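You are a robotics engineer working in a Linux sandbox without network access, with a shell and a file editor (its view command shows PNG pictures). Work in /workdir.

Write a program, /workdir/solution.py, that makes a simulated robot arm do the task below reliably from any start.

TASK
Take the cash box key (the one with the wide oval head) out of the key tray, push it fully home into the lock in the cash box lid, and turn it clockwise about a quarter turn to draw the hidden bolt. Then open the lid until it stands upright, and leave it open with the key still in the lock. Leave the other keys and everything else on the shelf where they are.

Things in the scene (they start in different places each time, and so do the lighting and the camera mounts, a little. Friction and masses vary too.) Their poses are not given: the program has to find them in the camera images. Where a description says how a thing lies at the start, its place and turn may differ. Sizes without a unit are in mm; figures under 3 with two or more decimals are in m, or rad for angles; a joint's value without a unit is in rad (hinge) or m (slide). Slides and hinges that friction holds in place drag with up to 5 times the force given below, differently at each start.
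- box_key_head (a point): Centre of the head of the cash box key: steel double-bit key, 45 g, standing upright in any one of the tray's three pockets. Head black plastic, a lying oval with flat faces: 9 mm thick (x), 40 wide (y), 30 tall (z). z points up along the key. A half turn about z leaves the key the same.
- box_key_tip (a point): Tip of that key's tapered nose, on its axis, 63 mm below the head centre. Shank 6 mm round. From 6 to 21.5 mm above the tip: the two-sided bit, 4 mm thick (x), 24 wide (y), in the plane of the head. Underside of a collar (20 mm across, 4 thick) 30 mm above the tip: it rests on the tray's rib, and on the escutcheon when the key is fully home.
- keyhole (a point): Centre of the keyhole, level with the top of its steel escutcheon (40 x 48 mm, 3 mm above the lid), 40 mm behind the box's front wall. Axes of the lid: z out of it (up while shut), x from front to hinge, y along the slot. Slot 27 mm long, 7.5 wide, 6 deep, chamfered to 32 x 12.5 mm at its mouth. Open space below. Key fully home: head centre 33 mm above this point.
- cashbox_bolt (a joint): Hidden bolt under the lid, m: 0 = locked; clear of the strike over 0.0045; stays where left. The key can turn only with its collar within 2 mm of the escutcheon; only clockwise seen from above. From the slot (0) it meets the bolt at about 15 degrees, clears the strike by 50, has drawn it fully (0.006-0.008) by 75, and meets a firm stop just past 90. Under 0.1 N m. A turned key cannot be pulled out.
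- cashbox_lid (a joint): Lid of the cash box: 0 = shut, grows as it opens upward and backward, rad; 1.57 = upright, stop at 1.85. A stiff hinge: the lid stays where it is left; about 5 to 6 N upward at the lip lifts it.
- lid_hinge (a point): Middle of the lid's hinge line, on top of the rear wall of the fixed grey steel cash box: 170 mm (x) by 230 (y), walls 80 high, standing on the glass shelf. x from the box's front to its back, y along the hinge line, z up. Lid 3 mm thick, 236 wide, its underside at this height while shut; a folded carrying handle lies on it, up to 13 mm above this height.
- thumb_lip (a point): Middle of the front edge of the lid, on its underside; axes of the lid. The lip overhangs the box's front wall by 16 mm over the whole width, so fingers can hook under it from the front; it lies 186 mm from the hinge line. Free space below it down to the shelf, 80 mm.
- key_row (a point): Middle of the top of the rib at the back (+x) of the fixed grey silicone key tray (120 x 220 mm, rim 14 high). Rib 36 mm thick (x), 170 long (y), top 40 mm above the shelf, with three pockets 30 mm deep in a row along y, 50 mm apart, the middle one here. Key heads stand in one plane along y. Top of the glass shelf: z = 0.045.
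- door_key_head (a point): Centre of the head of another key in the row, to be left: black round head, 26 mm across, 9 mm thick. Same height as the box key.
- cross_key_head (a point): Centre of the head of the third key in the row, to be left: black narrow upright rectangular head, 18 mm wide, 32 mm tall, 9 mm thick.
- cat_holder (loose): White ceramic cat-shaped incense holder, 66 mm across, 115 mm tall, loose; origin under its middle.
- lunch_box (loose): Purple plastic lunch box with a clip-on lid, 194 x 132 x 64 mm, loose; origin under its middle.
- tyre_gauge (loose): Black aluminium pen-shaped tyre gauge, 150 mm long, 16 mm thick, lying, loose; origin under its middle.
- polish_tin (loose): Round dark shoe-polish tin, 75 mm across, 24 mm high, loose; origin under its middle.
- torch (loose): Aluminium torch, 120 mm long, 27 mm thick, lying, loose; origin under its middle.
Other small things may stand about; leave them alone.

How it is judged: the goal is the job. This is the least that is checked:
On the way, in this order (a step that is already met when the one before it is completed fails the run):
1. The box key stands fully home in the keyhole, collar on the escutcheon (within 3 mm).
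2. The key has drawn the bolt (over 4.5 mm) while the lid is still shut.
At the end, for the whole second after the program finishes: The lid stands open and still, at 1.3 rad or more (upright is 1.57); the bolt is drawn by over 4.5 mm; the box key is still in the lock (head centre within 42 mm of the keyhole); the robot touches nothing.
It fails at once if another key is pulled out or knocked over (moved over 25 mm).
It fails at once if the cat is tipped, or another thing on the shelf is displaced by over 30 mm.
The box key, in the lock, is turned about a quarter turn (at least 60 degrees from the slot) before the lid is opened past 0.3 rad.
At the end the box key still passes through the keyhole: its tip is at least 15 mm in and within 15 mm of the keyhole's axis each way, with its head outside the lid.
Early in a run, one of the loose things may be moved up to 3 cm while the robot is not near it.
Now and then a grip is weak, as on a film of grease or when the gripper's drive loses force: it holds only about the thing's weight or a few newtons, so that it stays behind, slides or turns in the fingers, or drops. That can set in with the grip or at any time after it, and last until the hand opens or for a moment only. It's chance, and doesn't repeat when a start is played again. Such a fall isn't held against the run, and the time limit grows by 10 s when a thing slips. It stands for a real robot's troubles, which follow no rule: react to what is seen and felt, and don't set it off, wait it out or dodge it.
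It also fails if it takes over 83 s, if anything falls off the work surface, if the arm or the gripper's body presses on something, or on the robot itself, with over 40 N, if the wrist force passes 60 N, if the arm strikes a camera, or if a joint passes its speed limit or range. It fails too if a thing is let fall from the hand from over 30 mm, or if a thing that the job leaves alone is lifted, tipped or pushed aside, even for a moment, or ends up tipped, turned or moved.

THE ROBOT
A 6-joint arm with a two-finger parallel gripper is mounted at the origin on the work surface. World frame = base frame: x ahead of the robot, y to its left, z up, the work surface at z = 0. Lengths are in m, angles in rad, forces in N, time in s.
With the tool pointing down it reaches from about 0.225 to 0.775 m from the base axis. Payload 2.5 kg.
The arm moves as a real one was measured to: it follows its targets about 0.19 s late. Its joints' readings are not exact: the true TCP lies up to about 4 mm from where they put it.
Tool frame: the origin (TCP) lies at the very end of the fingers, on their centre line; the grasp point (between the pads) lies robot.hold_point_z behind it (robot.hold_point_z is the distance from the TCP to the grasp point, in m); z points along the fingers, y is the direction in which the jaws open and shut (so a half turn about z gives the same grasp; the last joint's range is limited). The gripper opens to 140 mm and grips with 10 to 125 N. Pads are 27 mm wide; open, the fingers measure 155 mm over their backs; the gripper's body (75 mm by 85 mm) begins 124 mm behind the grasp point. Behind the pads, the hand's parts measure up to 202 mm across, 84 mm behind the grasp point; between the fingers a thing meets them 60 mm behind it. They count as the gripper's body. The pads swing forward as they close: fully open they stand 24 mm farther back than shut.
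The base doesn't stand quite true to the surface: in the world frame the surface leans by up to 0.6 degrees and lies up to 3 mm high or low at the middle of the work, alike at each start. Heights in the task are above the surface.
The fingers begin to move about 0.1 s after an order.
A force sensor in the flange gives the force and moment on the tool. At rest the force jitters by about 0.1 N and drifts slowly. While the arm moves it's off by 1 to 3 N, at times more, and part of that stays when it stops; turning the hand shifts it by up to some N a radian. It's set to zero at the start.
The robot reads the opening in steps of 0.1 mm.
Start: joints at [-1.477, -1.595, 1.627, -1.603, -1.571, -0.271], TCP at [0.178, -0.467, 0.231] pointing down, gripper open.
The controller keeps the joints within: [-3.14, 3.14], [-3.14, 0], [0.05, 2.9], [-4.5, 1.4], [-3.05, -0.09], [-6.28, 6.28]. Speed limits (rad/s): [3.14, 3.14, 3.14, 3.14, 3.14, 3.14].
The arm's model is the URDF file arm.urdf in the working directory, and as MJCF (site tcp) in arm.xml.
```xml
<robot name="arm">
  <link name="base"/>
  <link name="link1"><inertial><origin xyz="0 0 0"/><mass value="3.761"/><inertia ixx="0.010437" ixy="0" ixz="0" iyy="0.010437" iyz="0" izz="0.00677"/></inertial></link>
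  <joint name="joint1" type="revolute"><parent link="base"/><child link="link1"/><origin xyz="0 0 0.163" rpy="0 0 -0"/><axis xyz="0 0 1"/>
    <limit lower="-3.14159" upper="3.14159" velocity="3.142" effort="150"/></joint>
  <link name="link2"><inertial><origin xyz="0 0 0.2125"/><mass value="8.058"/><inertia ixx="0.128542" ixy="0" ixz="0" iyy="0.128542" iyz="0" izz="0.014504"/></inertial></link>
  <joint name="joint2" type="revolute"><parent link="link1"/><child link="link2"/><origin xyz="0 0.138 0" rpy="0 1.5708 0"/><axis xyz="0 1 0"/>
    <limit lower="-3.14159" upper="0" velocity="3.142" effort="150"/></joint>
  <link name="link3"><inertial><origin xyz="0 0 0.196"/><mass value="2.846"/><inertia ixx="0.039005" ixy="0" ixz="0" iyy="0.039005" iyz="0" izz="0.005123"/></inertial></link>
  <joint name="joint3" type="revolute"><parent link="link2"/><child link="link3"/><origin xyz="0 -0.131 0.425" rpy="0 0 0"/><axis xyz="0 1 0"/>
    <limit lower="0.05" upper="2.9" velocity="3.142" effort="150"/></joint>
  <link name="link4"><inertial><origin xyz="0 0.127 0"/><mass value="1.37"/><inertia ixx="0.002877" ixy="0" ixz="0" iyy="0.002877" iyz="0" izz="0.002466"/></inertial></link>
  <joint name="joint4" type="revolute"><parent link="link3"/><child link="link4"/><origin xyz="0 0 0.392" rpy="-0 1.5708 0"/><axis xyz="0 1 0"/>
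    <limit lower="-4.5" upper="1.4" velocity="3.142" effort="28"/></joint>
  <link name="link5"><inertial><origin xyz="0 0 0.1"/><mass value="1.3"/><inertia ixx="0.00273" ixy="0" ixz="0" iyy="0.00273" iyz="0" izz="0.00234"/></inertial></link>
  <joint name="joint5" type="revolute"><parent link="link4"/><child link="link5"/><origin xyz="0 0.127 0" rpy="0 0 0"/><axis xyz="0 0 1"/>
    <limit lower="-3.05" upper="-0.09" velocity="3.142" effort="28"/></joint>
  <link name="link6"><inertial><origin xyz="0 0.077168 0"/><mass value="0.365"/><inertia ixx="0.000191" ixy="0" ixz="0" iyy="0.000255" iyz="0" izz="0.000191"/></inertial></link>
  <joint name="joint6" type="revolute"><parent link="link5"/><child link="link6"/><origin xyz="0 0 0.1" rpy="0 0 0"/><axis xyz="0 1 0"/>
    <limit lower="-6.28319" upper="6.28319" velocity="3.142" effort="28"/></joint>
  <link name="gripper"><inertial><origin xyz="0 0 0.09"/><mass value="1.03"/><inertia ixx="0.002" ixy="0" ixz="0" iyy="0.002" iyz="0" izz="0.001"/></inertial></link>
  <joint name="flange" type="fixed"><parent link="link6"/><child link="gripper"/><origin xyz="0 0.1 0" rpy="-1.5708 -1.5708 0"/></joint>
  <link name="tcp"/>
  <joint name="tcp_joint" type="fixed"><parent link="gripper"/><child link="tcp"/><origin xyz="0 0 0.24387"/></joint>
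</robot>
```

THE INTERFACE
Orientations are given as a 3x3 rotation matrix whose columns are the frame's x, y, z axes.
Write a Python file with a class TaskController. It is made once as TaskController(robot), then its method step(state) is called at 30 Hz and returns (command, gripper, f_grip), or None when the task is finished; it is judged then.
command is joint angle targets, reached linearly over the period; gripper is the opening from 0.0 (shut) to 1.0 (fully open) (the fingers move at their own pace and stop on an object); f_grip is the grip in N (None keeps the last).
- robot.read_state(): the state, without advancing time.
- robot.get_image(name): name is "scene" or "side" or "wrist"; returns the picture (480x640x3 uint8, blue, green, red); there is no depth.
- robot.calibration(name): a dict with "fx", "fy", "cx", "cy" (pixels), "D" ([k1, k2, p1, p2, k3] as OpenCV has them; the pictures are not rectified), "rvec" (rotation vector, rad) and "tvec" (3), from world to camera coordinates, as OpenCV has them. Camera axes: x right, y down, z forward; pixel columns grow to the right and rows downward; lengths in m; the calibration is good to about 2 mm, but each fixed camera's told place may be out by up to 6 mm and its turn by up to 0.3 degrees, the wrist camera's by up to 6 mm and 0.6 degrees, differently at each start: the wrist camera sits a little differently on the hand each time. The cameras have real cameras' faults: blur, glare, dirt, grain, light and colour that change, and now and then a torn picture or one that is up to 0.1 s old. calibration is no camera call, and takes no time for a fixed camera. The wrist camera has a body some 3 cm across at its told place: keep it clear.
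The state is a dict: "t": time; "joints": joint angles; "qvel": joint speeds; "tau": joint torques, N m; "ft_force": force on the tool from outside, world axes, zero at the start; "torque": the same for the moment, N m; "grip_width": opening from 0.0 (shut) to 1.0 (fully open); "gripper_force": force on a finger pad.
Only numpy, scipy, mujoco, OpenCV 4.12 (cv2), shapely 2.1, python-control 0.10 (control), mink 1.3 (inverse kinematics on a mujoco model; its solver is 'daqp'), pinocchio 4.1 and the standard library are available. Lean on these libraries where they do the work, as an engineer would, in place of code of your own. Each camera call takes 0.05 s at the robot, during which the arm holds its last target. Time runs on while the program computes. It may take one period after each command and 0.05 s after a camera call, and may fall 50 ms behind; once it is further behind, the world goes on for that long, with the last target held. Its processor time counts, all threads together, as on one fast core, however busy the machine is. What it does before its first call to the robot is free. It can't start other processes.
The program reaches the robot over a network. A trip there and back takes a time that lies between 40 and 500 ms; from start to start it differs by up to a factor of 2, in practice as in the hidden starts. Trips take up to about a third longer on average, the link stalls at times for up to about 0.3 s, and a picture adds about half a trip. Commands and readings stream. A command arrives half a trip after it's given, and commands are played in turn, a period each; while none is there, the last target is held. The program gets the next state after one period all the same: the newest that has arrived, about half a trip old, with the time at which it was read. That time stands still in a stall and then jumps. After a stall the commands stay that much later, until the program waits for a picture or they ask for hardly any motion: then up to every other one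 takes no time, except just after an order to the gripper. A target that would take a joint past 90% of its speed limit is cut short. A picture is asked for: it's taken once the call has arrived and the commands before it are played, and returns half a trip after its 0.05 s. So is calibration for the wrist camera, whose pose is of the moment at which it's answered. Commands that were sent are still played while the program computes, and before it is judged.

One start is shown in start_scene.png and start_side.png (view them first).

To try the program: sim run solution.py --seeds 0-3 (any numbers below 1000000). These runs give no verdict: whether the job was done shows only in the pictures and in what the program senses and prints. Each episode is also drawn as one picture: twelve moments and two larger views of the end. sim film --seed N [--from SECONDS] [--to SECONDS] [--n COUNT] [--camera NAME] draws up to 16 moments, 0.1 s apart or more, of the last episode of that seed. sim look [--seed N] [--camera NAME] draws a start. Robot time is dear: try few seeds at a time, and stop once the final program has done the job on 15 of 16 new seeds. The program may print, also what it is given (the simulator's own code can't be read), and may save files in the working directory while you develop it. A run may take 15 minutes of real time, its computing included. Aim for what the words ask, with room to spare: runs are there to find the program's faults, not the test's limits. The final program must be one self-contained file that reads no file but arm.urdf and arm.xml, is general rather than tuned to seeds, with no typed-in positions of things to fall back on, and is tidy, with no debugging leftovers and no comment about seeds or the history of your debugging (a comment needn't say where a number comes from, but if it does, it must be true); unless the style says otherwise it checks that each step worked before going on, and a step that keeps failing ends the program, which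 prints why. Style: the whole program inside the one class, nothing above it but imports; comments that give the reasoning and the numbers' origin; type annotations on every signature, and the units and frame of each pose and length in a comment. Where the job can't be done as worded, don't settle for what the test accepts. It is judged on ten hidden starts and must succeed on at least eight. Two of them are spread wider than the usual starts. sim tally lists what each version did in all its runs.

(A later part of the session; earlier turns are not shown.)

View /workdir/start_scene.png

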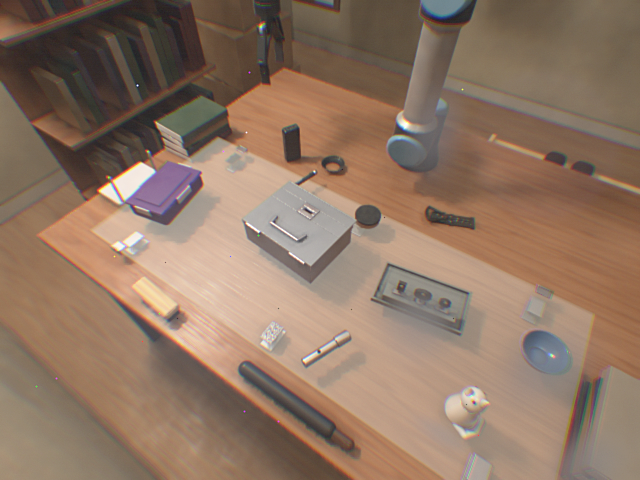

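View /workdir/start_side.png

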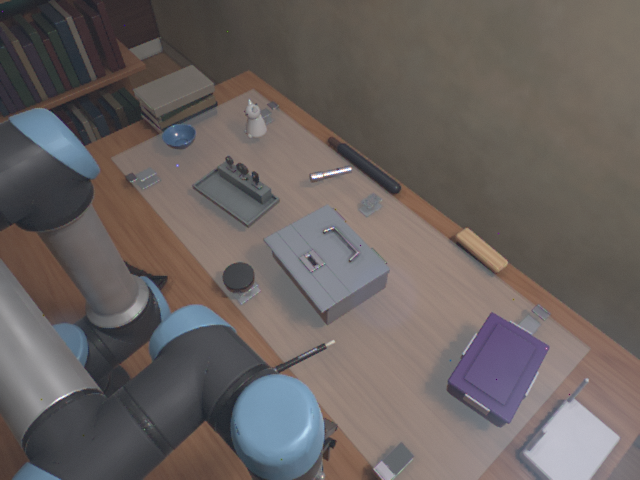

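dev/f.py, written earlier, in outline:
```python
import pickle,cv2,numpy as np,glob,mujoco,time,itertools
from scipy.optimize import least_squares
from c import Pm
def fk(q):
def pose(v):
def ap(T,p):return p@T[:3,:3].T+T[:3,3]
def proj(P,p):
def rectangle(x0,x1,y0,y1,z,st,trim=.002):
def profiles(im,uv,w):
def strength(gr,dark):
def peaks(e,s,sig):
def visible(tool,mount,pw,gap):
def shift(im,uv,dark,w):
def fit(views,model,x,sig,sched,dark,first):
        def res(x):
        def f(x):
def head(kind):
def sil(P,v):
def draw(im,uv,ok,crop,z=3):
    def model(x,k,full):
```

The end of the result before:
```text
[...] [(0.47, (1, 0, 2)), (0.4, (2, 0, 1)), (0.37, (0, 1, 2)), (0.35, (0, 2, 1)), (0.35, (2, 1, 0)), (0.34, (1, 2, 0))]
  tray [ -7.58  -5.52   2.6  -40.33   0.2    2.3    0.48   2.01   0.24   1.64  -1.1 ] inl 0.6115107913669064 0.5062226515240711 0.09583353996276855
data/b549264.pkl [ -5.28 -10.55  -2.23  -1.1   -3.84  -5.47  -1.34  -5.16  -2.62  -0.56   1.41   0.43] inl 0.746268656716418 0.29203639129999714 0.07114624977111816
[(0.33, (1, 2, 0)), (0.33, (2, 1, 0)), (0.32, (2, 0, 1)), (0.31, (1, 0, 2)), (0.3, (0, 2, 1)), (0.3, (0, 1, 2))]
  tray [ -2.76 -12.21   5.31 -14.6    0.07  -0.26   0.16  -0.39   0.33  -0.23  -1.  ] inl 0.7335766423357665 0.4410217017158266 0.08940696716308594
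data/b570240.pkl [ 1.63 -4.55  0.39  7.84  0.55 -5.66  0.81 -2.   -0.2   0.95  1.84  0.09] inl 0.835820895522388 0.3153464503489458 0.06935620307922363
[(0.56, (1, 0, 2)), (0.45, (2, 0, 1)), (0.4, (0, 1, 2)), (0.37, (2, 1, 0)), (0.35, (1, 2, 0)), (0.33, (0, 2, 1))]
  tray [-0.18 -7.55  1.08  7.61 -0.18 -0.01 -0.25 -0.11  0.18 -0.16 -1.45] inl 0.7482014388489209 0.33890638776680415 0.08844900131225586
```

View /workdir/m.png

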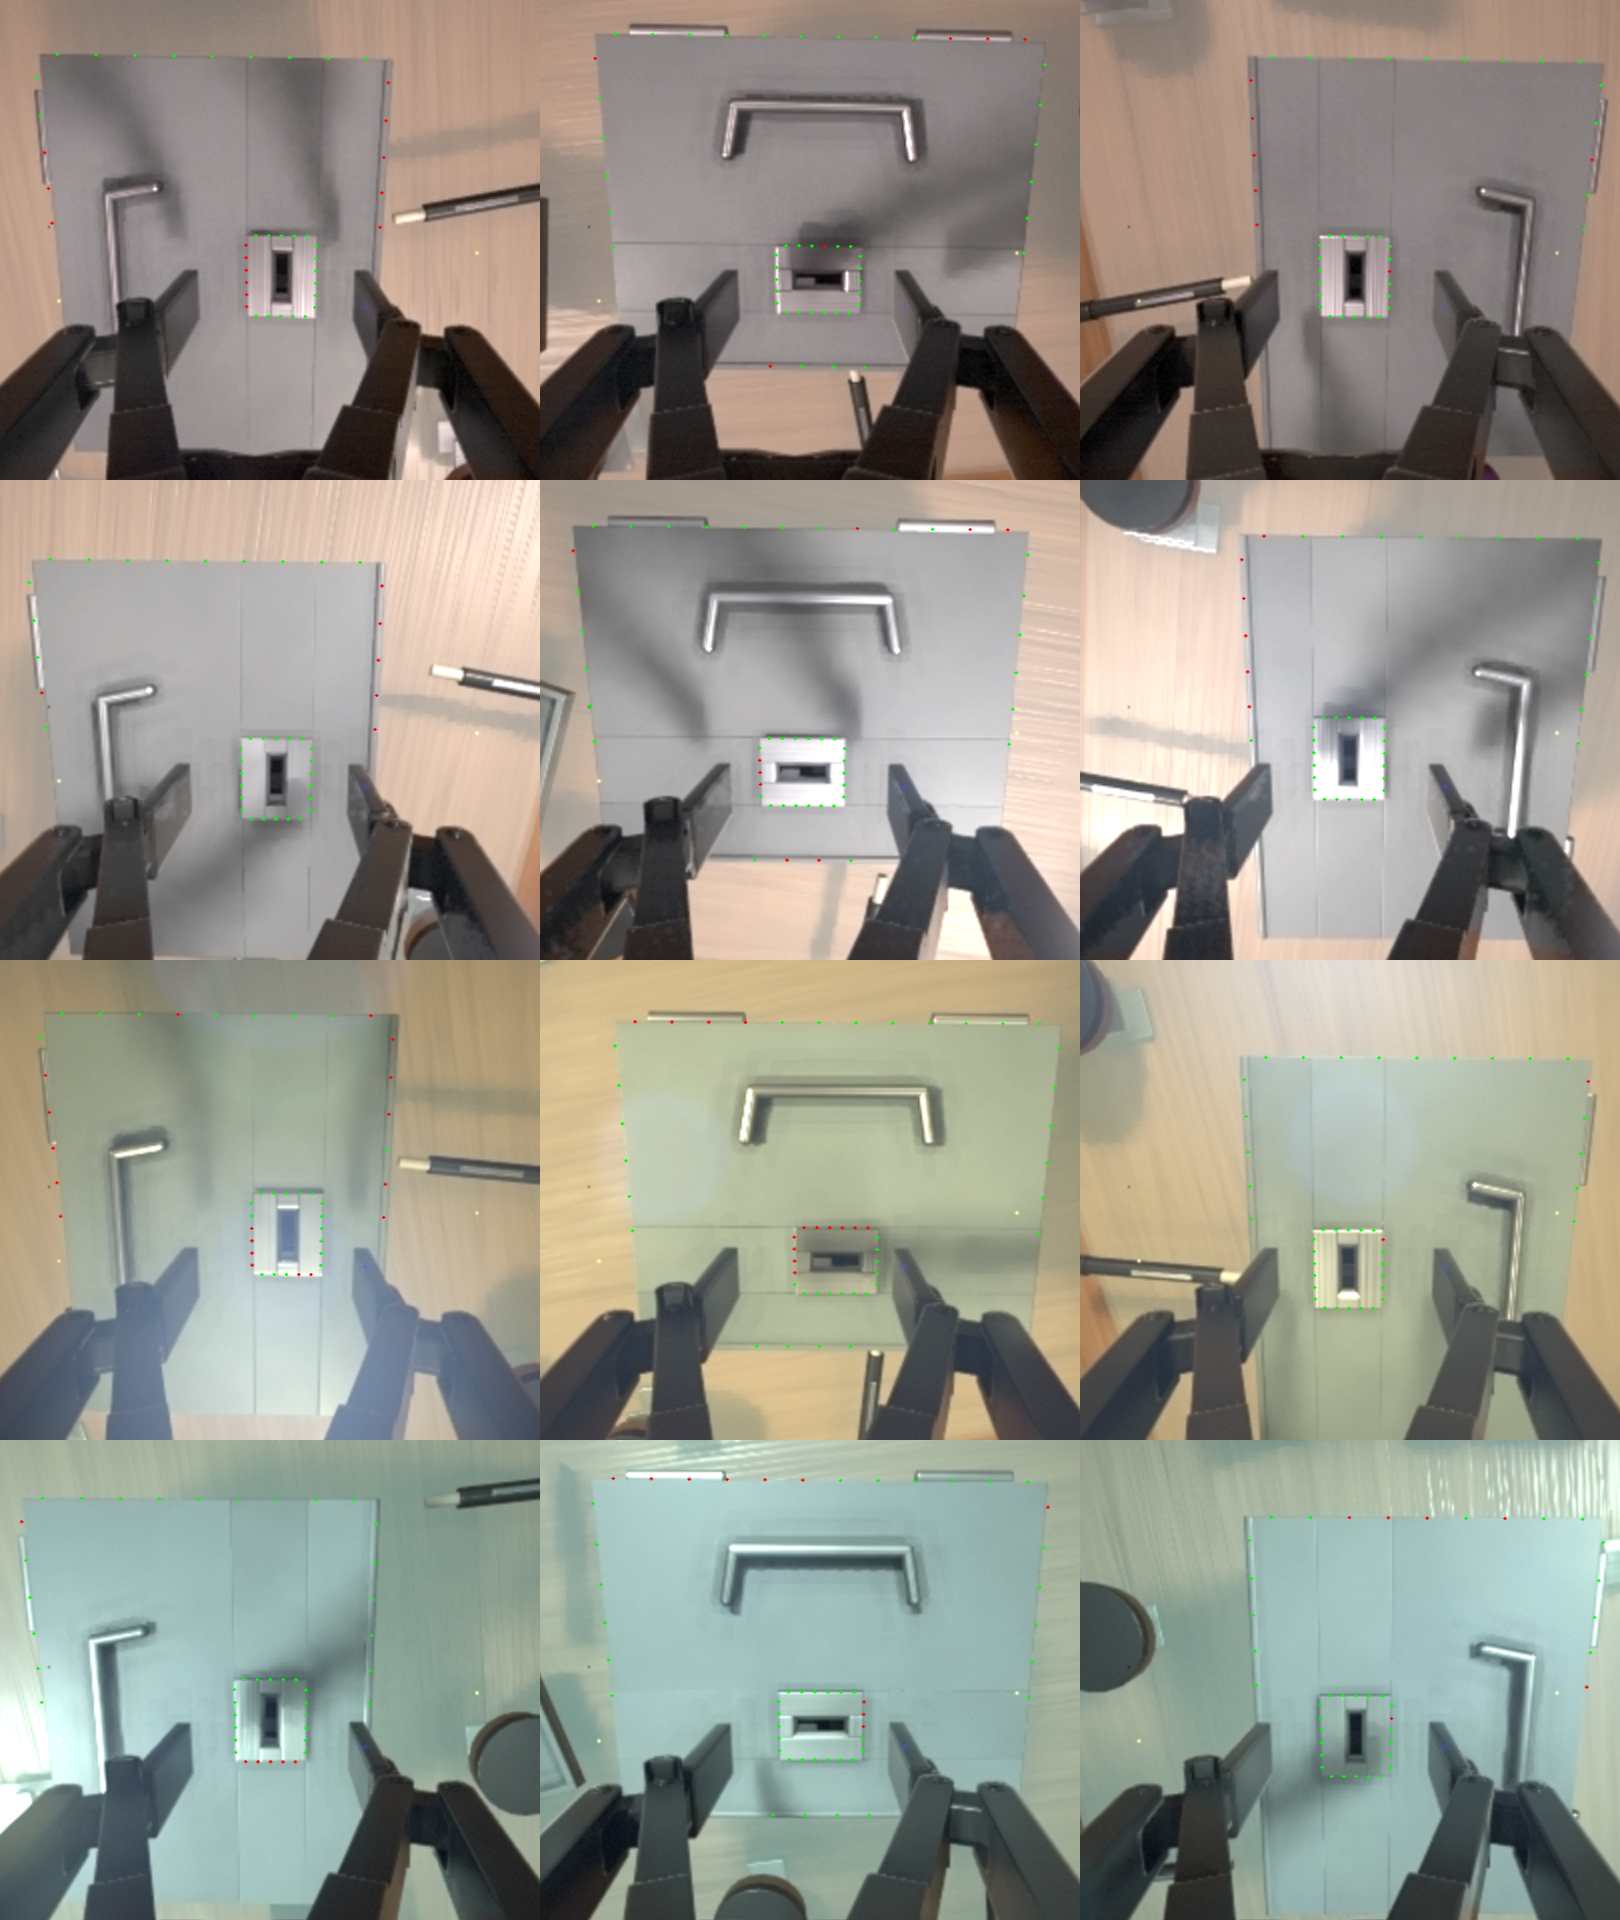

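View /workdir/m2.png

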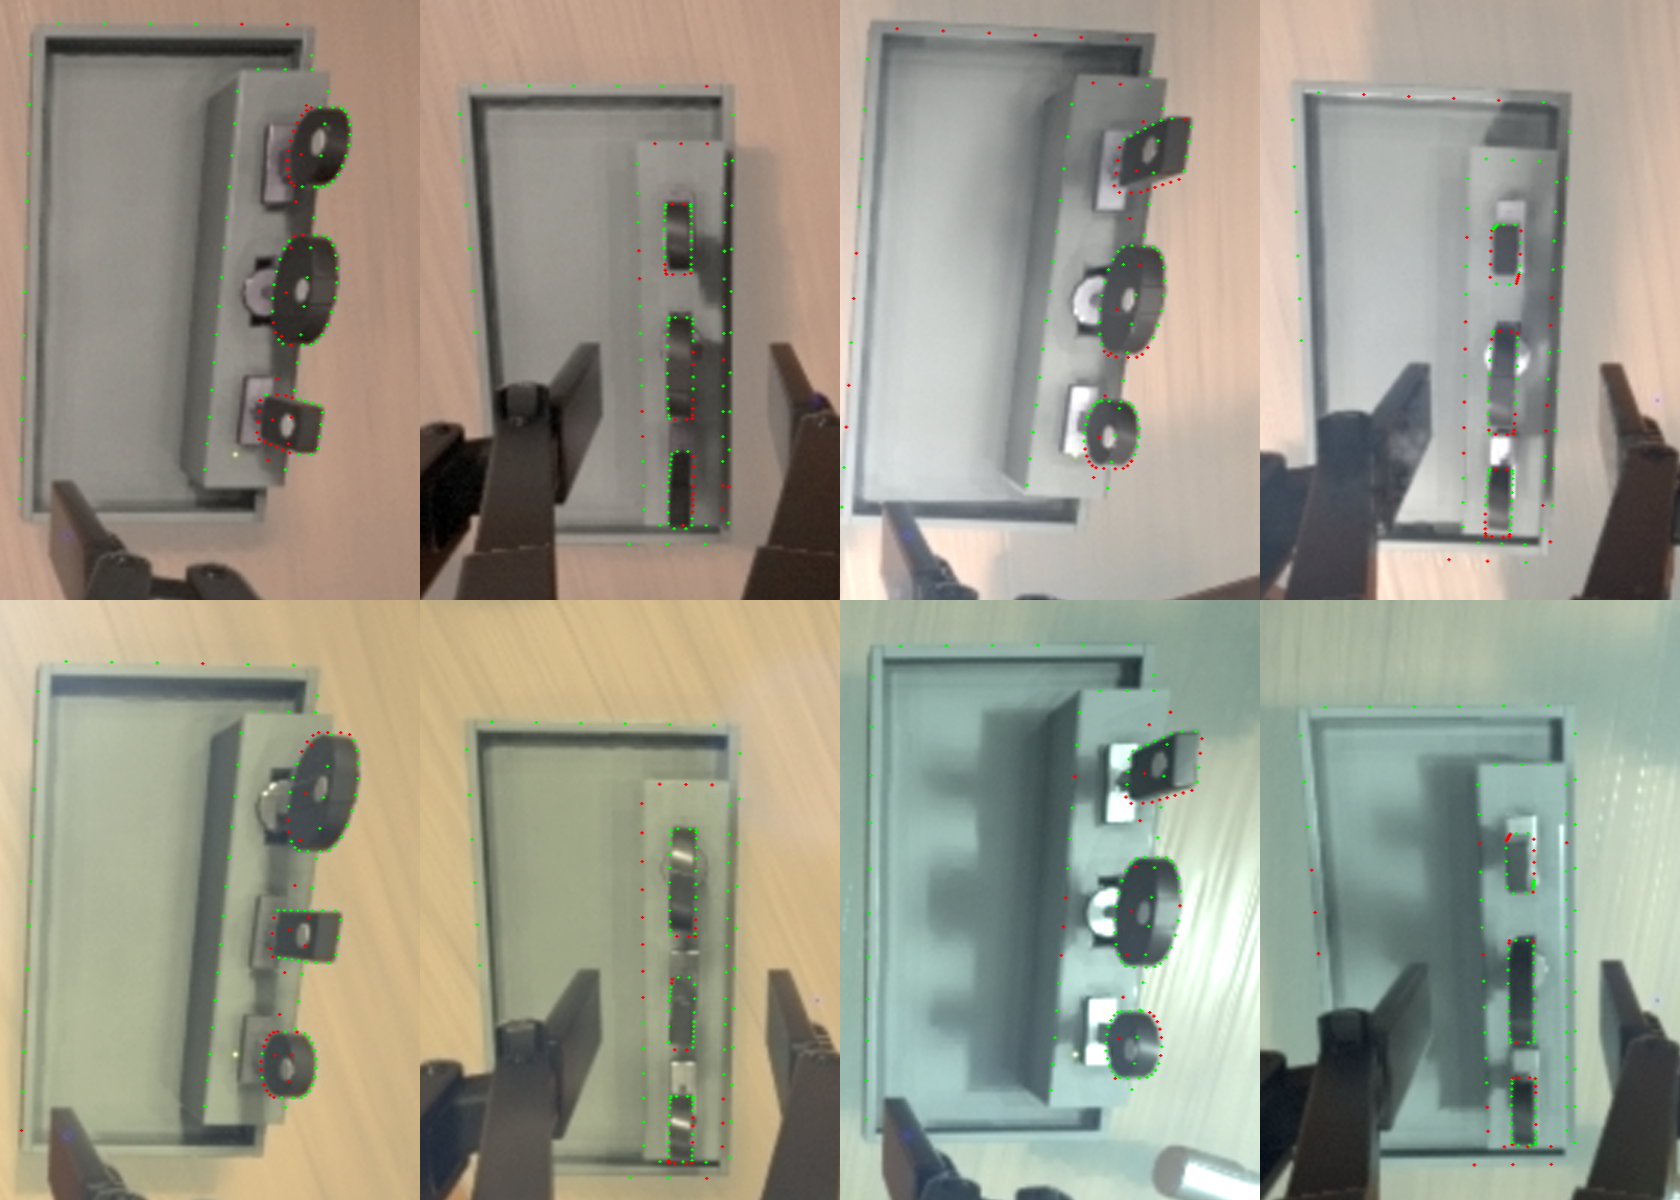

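```bash
cd /workdir; cat > dev/f2.py <<'E'
from f import *
A=rectangle(-.056,.13,-.118,.118,-.003,.02);c=A.mean(1)
A=A[(c[:,0]>-.05)&~((c[:,0]>.129)&(np.abs(c[:,1])>.04))]
SL=rectangle(-.00375,.00375,-.0135,.0135,-.0025,.007,.001)
LID=np.vstack([A,rectangle(-.02,.02,-.024,.024,0,.008),SL]);c=LID.mean(1)
groups={'rear':c[:,0]>.129,'L':c[:,1]>.117,'R':c[:,1]<-.117,'ex+':np.isclose(c[:,0],.02)&(c[:,2]==0),'ex-':np.isclose(c[:,0],-.02)&(c[:,2]==0),'ey+':np.isclose(c[:,1],.024),'ey-':np.isclose(c[:,1],-.024),'sx+':np.isclose(c[:,0],.00375),'sx-':np.isclose(c[:,0],-.00375),'sy+':np.isclose(c[:,1],.0135),'sy-':np.isclose(c[:,1],-.0135)}
out=[]
for f in sorted(glob.glob('data/b*.pkl')):
    L,b,t=pickle.load(open(f,'rb'));k=L[2]['cal'];K=np.array([[k['fx'],0,k['cx']],[0,k['fy'],k['cy']],[0,0,1]])
    V=[dict(im=l['im'].astype(np.float32),tool=fk(l['q'])) for l in L[2:]]
    M0=np.linalg.inv(V[0]['tool'])@np.linalg.inv(pose(np.r_[k['tvec'],k['rvec']]))
    B0=pose([b[0],b[1],.131,0,0,b[3]])
    def model(x,k,full):
        M=M0@pose(x[6:]);B=B0@pose(x[:6]);P=K@(np.linalg.inv(V[k]['tool']@M)@B)[:3]
        return P,LID,visible(V[k]['tool'],M,ap(B,LID.mean(1)),.077) if full else None
    x,r,W,obs=fit(V[:3],model,np.zeros(12),np.array([.01,.01,.005,.006,.006,.03,.004,.004,.004,.006,.006,.006]),(5,3,2,2),lambda k:np.zeros(len(LID),bool),18)
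    print(f,x*1e3,'inl',np.mean((np.abs(r)<.7)&(W>.3)),np.median(np.abs(r)));i=0
    for k in range(3):
        vis=obs[k][0];R=np.full(len(LID),np.nan);R[vis]=r[i:i+vis.sum()];i+=vis.sum()
        print('   ',' '.join(f'{g} {np.nanmedian(R[m_]):5.2f}' for g,m_ in groups.items()))
    M=M0@pose(x[6:]);P=K@np.linalg.inv(M)[:3];row=[]
    for k,g in((2,.077),(4,.056)):
        pts=np.array([[a,s*(g/2+b),-.005] for a in(.0135,0,-.0135) for s in(1,-1) for b in (0,.0075)])
        uv=proj(P,pts);row.append(draw(V[k]['im'],np.stack([uv,uv],1),np.ones(99),(230,290,250,380),6))
    out.append(np.hstack(row))
cv2.imwrite('m.png',np.vstack(out))
E
python dev/f2.py 2>/dev/null
```

View /workdir/m.png

```text
data/b543120.pkl [ -1.95  -0.04  -2.32  -0.28  -0.62 -16.45  -1.71   2.8   -0.89  -4.29   0.67  -0.29] inl 0.8796992481203008 0.3293049733162101
    rear -0.11 L   nan R  0.14 ex+ -0.49 ex- -0.35 ey+ -0.03 ey- -0.09 sx+ -0.12 sx- -0.08 sy+ -0.07 sy-  1.37
    rear  0.11 L  0.24 R -0.10 ex+ -0.31 ex- -0.60 ey+  0.58 ey-  0.25 sx+ -0.45 sx- -0.71 sy+  1.76 sy-  1.88
    rear  0.18 L -0.08 R   nan ex+ -0.64 ex- -0.48 ey+ -0.01 ey- -0.09 sx+  1.95 sx-  1.04 sy+  1.19 sy-  1.07
data/b546162.pkl [-1.95  6.07  0.25  3.24  0.92 -8.44  1.43 -2.37 -0.37  0.28  0.23 -0.49] inl 0.8947368421052632 0.23807462022171322
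    rear -0.01 L   nan R  0.02 ex+ -0.16 ex- -0.40 ey+  0.27 ey- -0.48 sx+  0.06 sx-  1.65 sy+ -0.27 sy-  0.06
    rear  0.02 L  0.21 R -0.02 ex+  0.09 ex- -0.02 ey+ -0.66 ey- -0.16 sx+ -0.06 sx- -0.23 sy+  1.54 sy-  0.09
    rear -0.06 L  0.11 R   nan ex+ -0.35 ex-  0.14 ey+ -0.49 ey- -0.14 sx+  1.76 sx- -0.30 sy+ -0.45 sy- -0.01
data/b549264.pkl [ -5.56 -10.55  -2.4    0.84  -1.02  -6.18  -1.19  -4.92  -2.68   0.17  -0.04   0.04] inl 0.7593984962406015 0.31360535489322156
    rear -0.30 L   nan R  0.26 ex+ -0.65 ex- -0.16 ey+  0.74 ey- -0.33 sx+ -0.30 sx-  2.71 sy+  0.05 sy-  1.15
    rear  0.31 L  0.28 R  0.04 ex+  0.93 ex- -0.14 ey+ -0.56 ey- -0.01 sx+  0.93 sx- -0.04 sy+  1.51 sy-  0.46
    rear  0.63 L -0.34 R   nan ex+ -0.61 ex- -0.03 ey+  0.04 ey- -0.04 sx+  1.49 sx-  0.56 sy+ -0.30 sy-  1.05
data/b570240.pkl [ 1.4  -4.56 -0.14  1.78 -0.24 -2.46  0.69 -2.36 -0.62 -0.38  2.52  0.4 ] inl 0.8796992481203008 0.2756492436462583
    rear  0.48 L   nan R -0.02 ex+  0.19 ex- -0.00 ey+ -0.53 ey- -0.28 sx+  1.16 sx-  0.81 sy+  2.64 sy-  1.63
    rear -0.16 L  0.05 R -0.19 ex+  0.07 ex- -0.06 ey+ -0.45 ey- -0.65 sx+ -0.33 sx-  0.01 sy+ -1.15 sy- -0.33
    rear  0.09 L  0.28 R   nan ex+  0.66 ex- -0.26 ey+ -0.20 ey-  0.06 sx+ -0.18 sx- -0.06 sy+  1.01 sy-  0.49
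```

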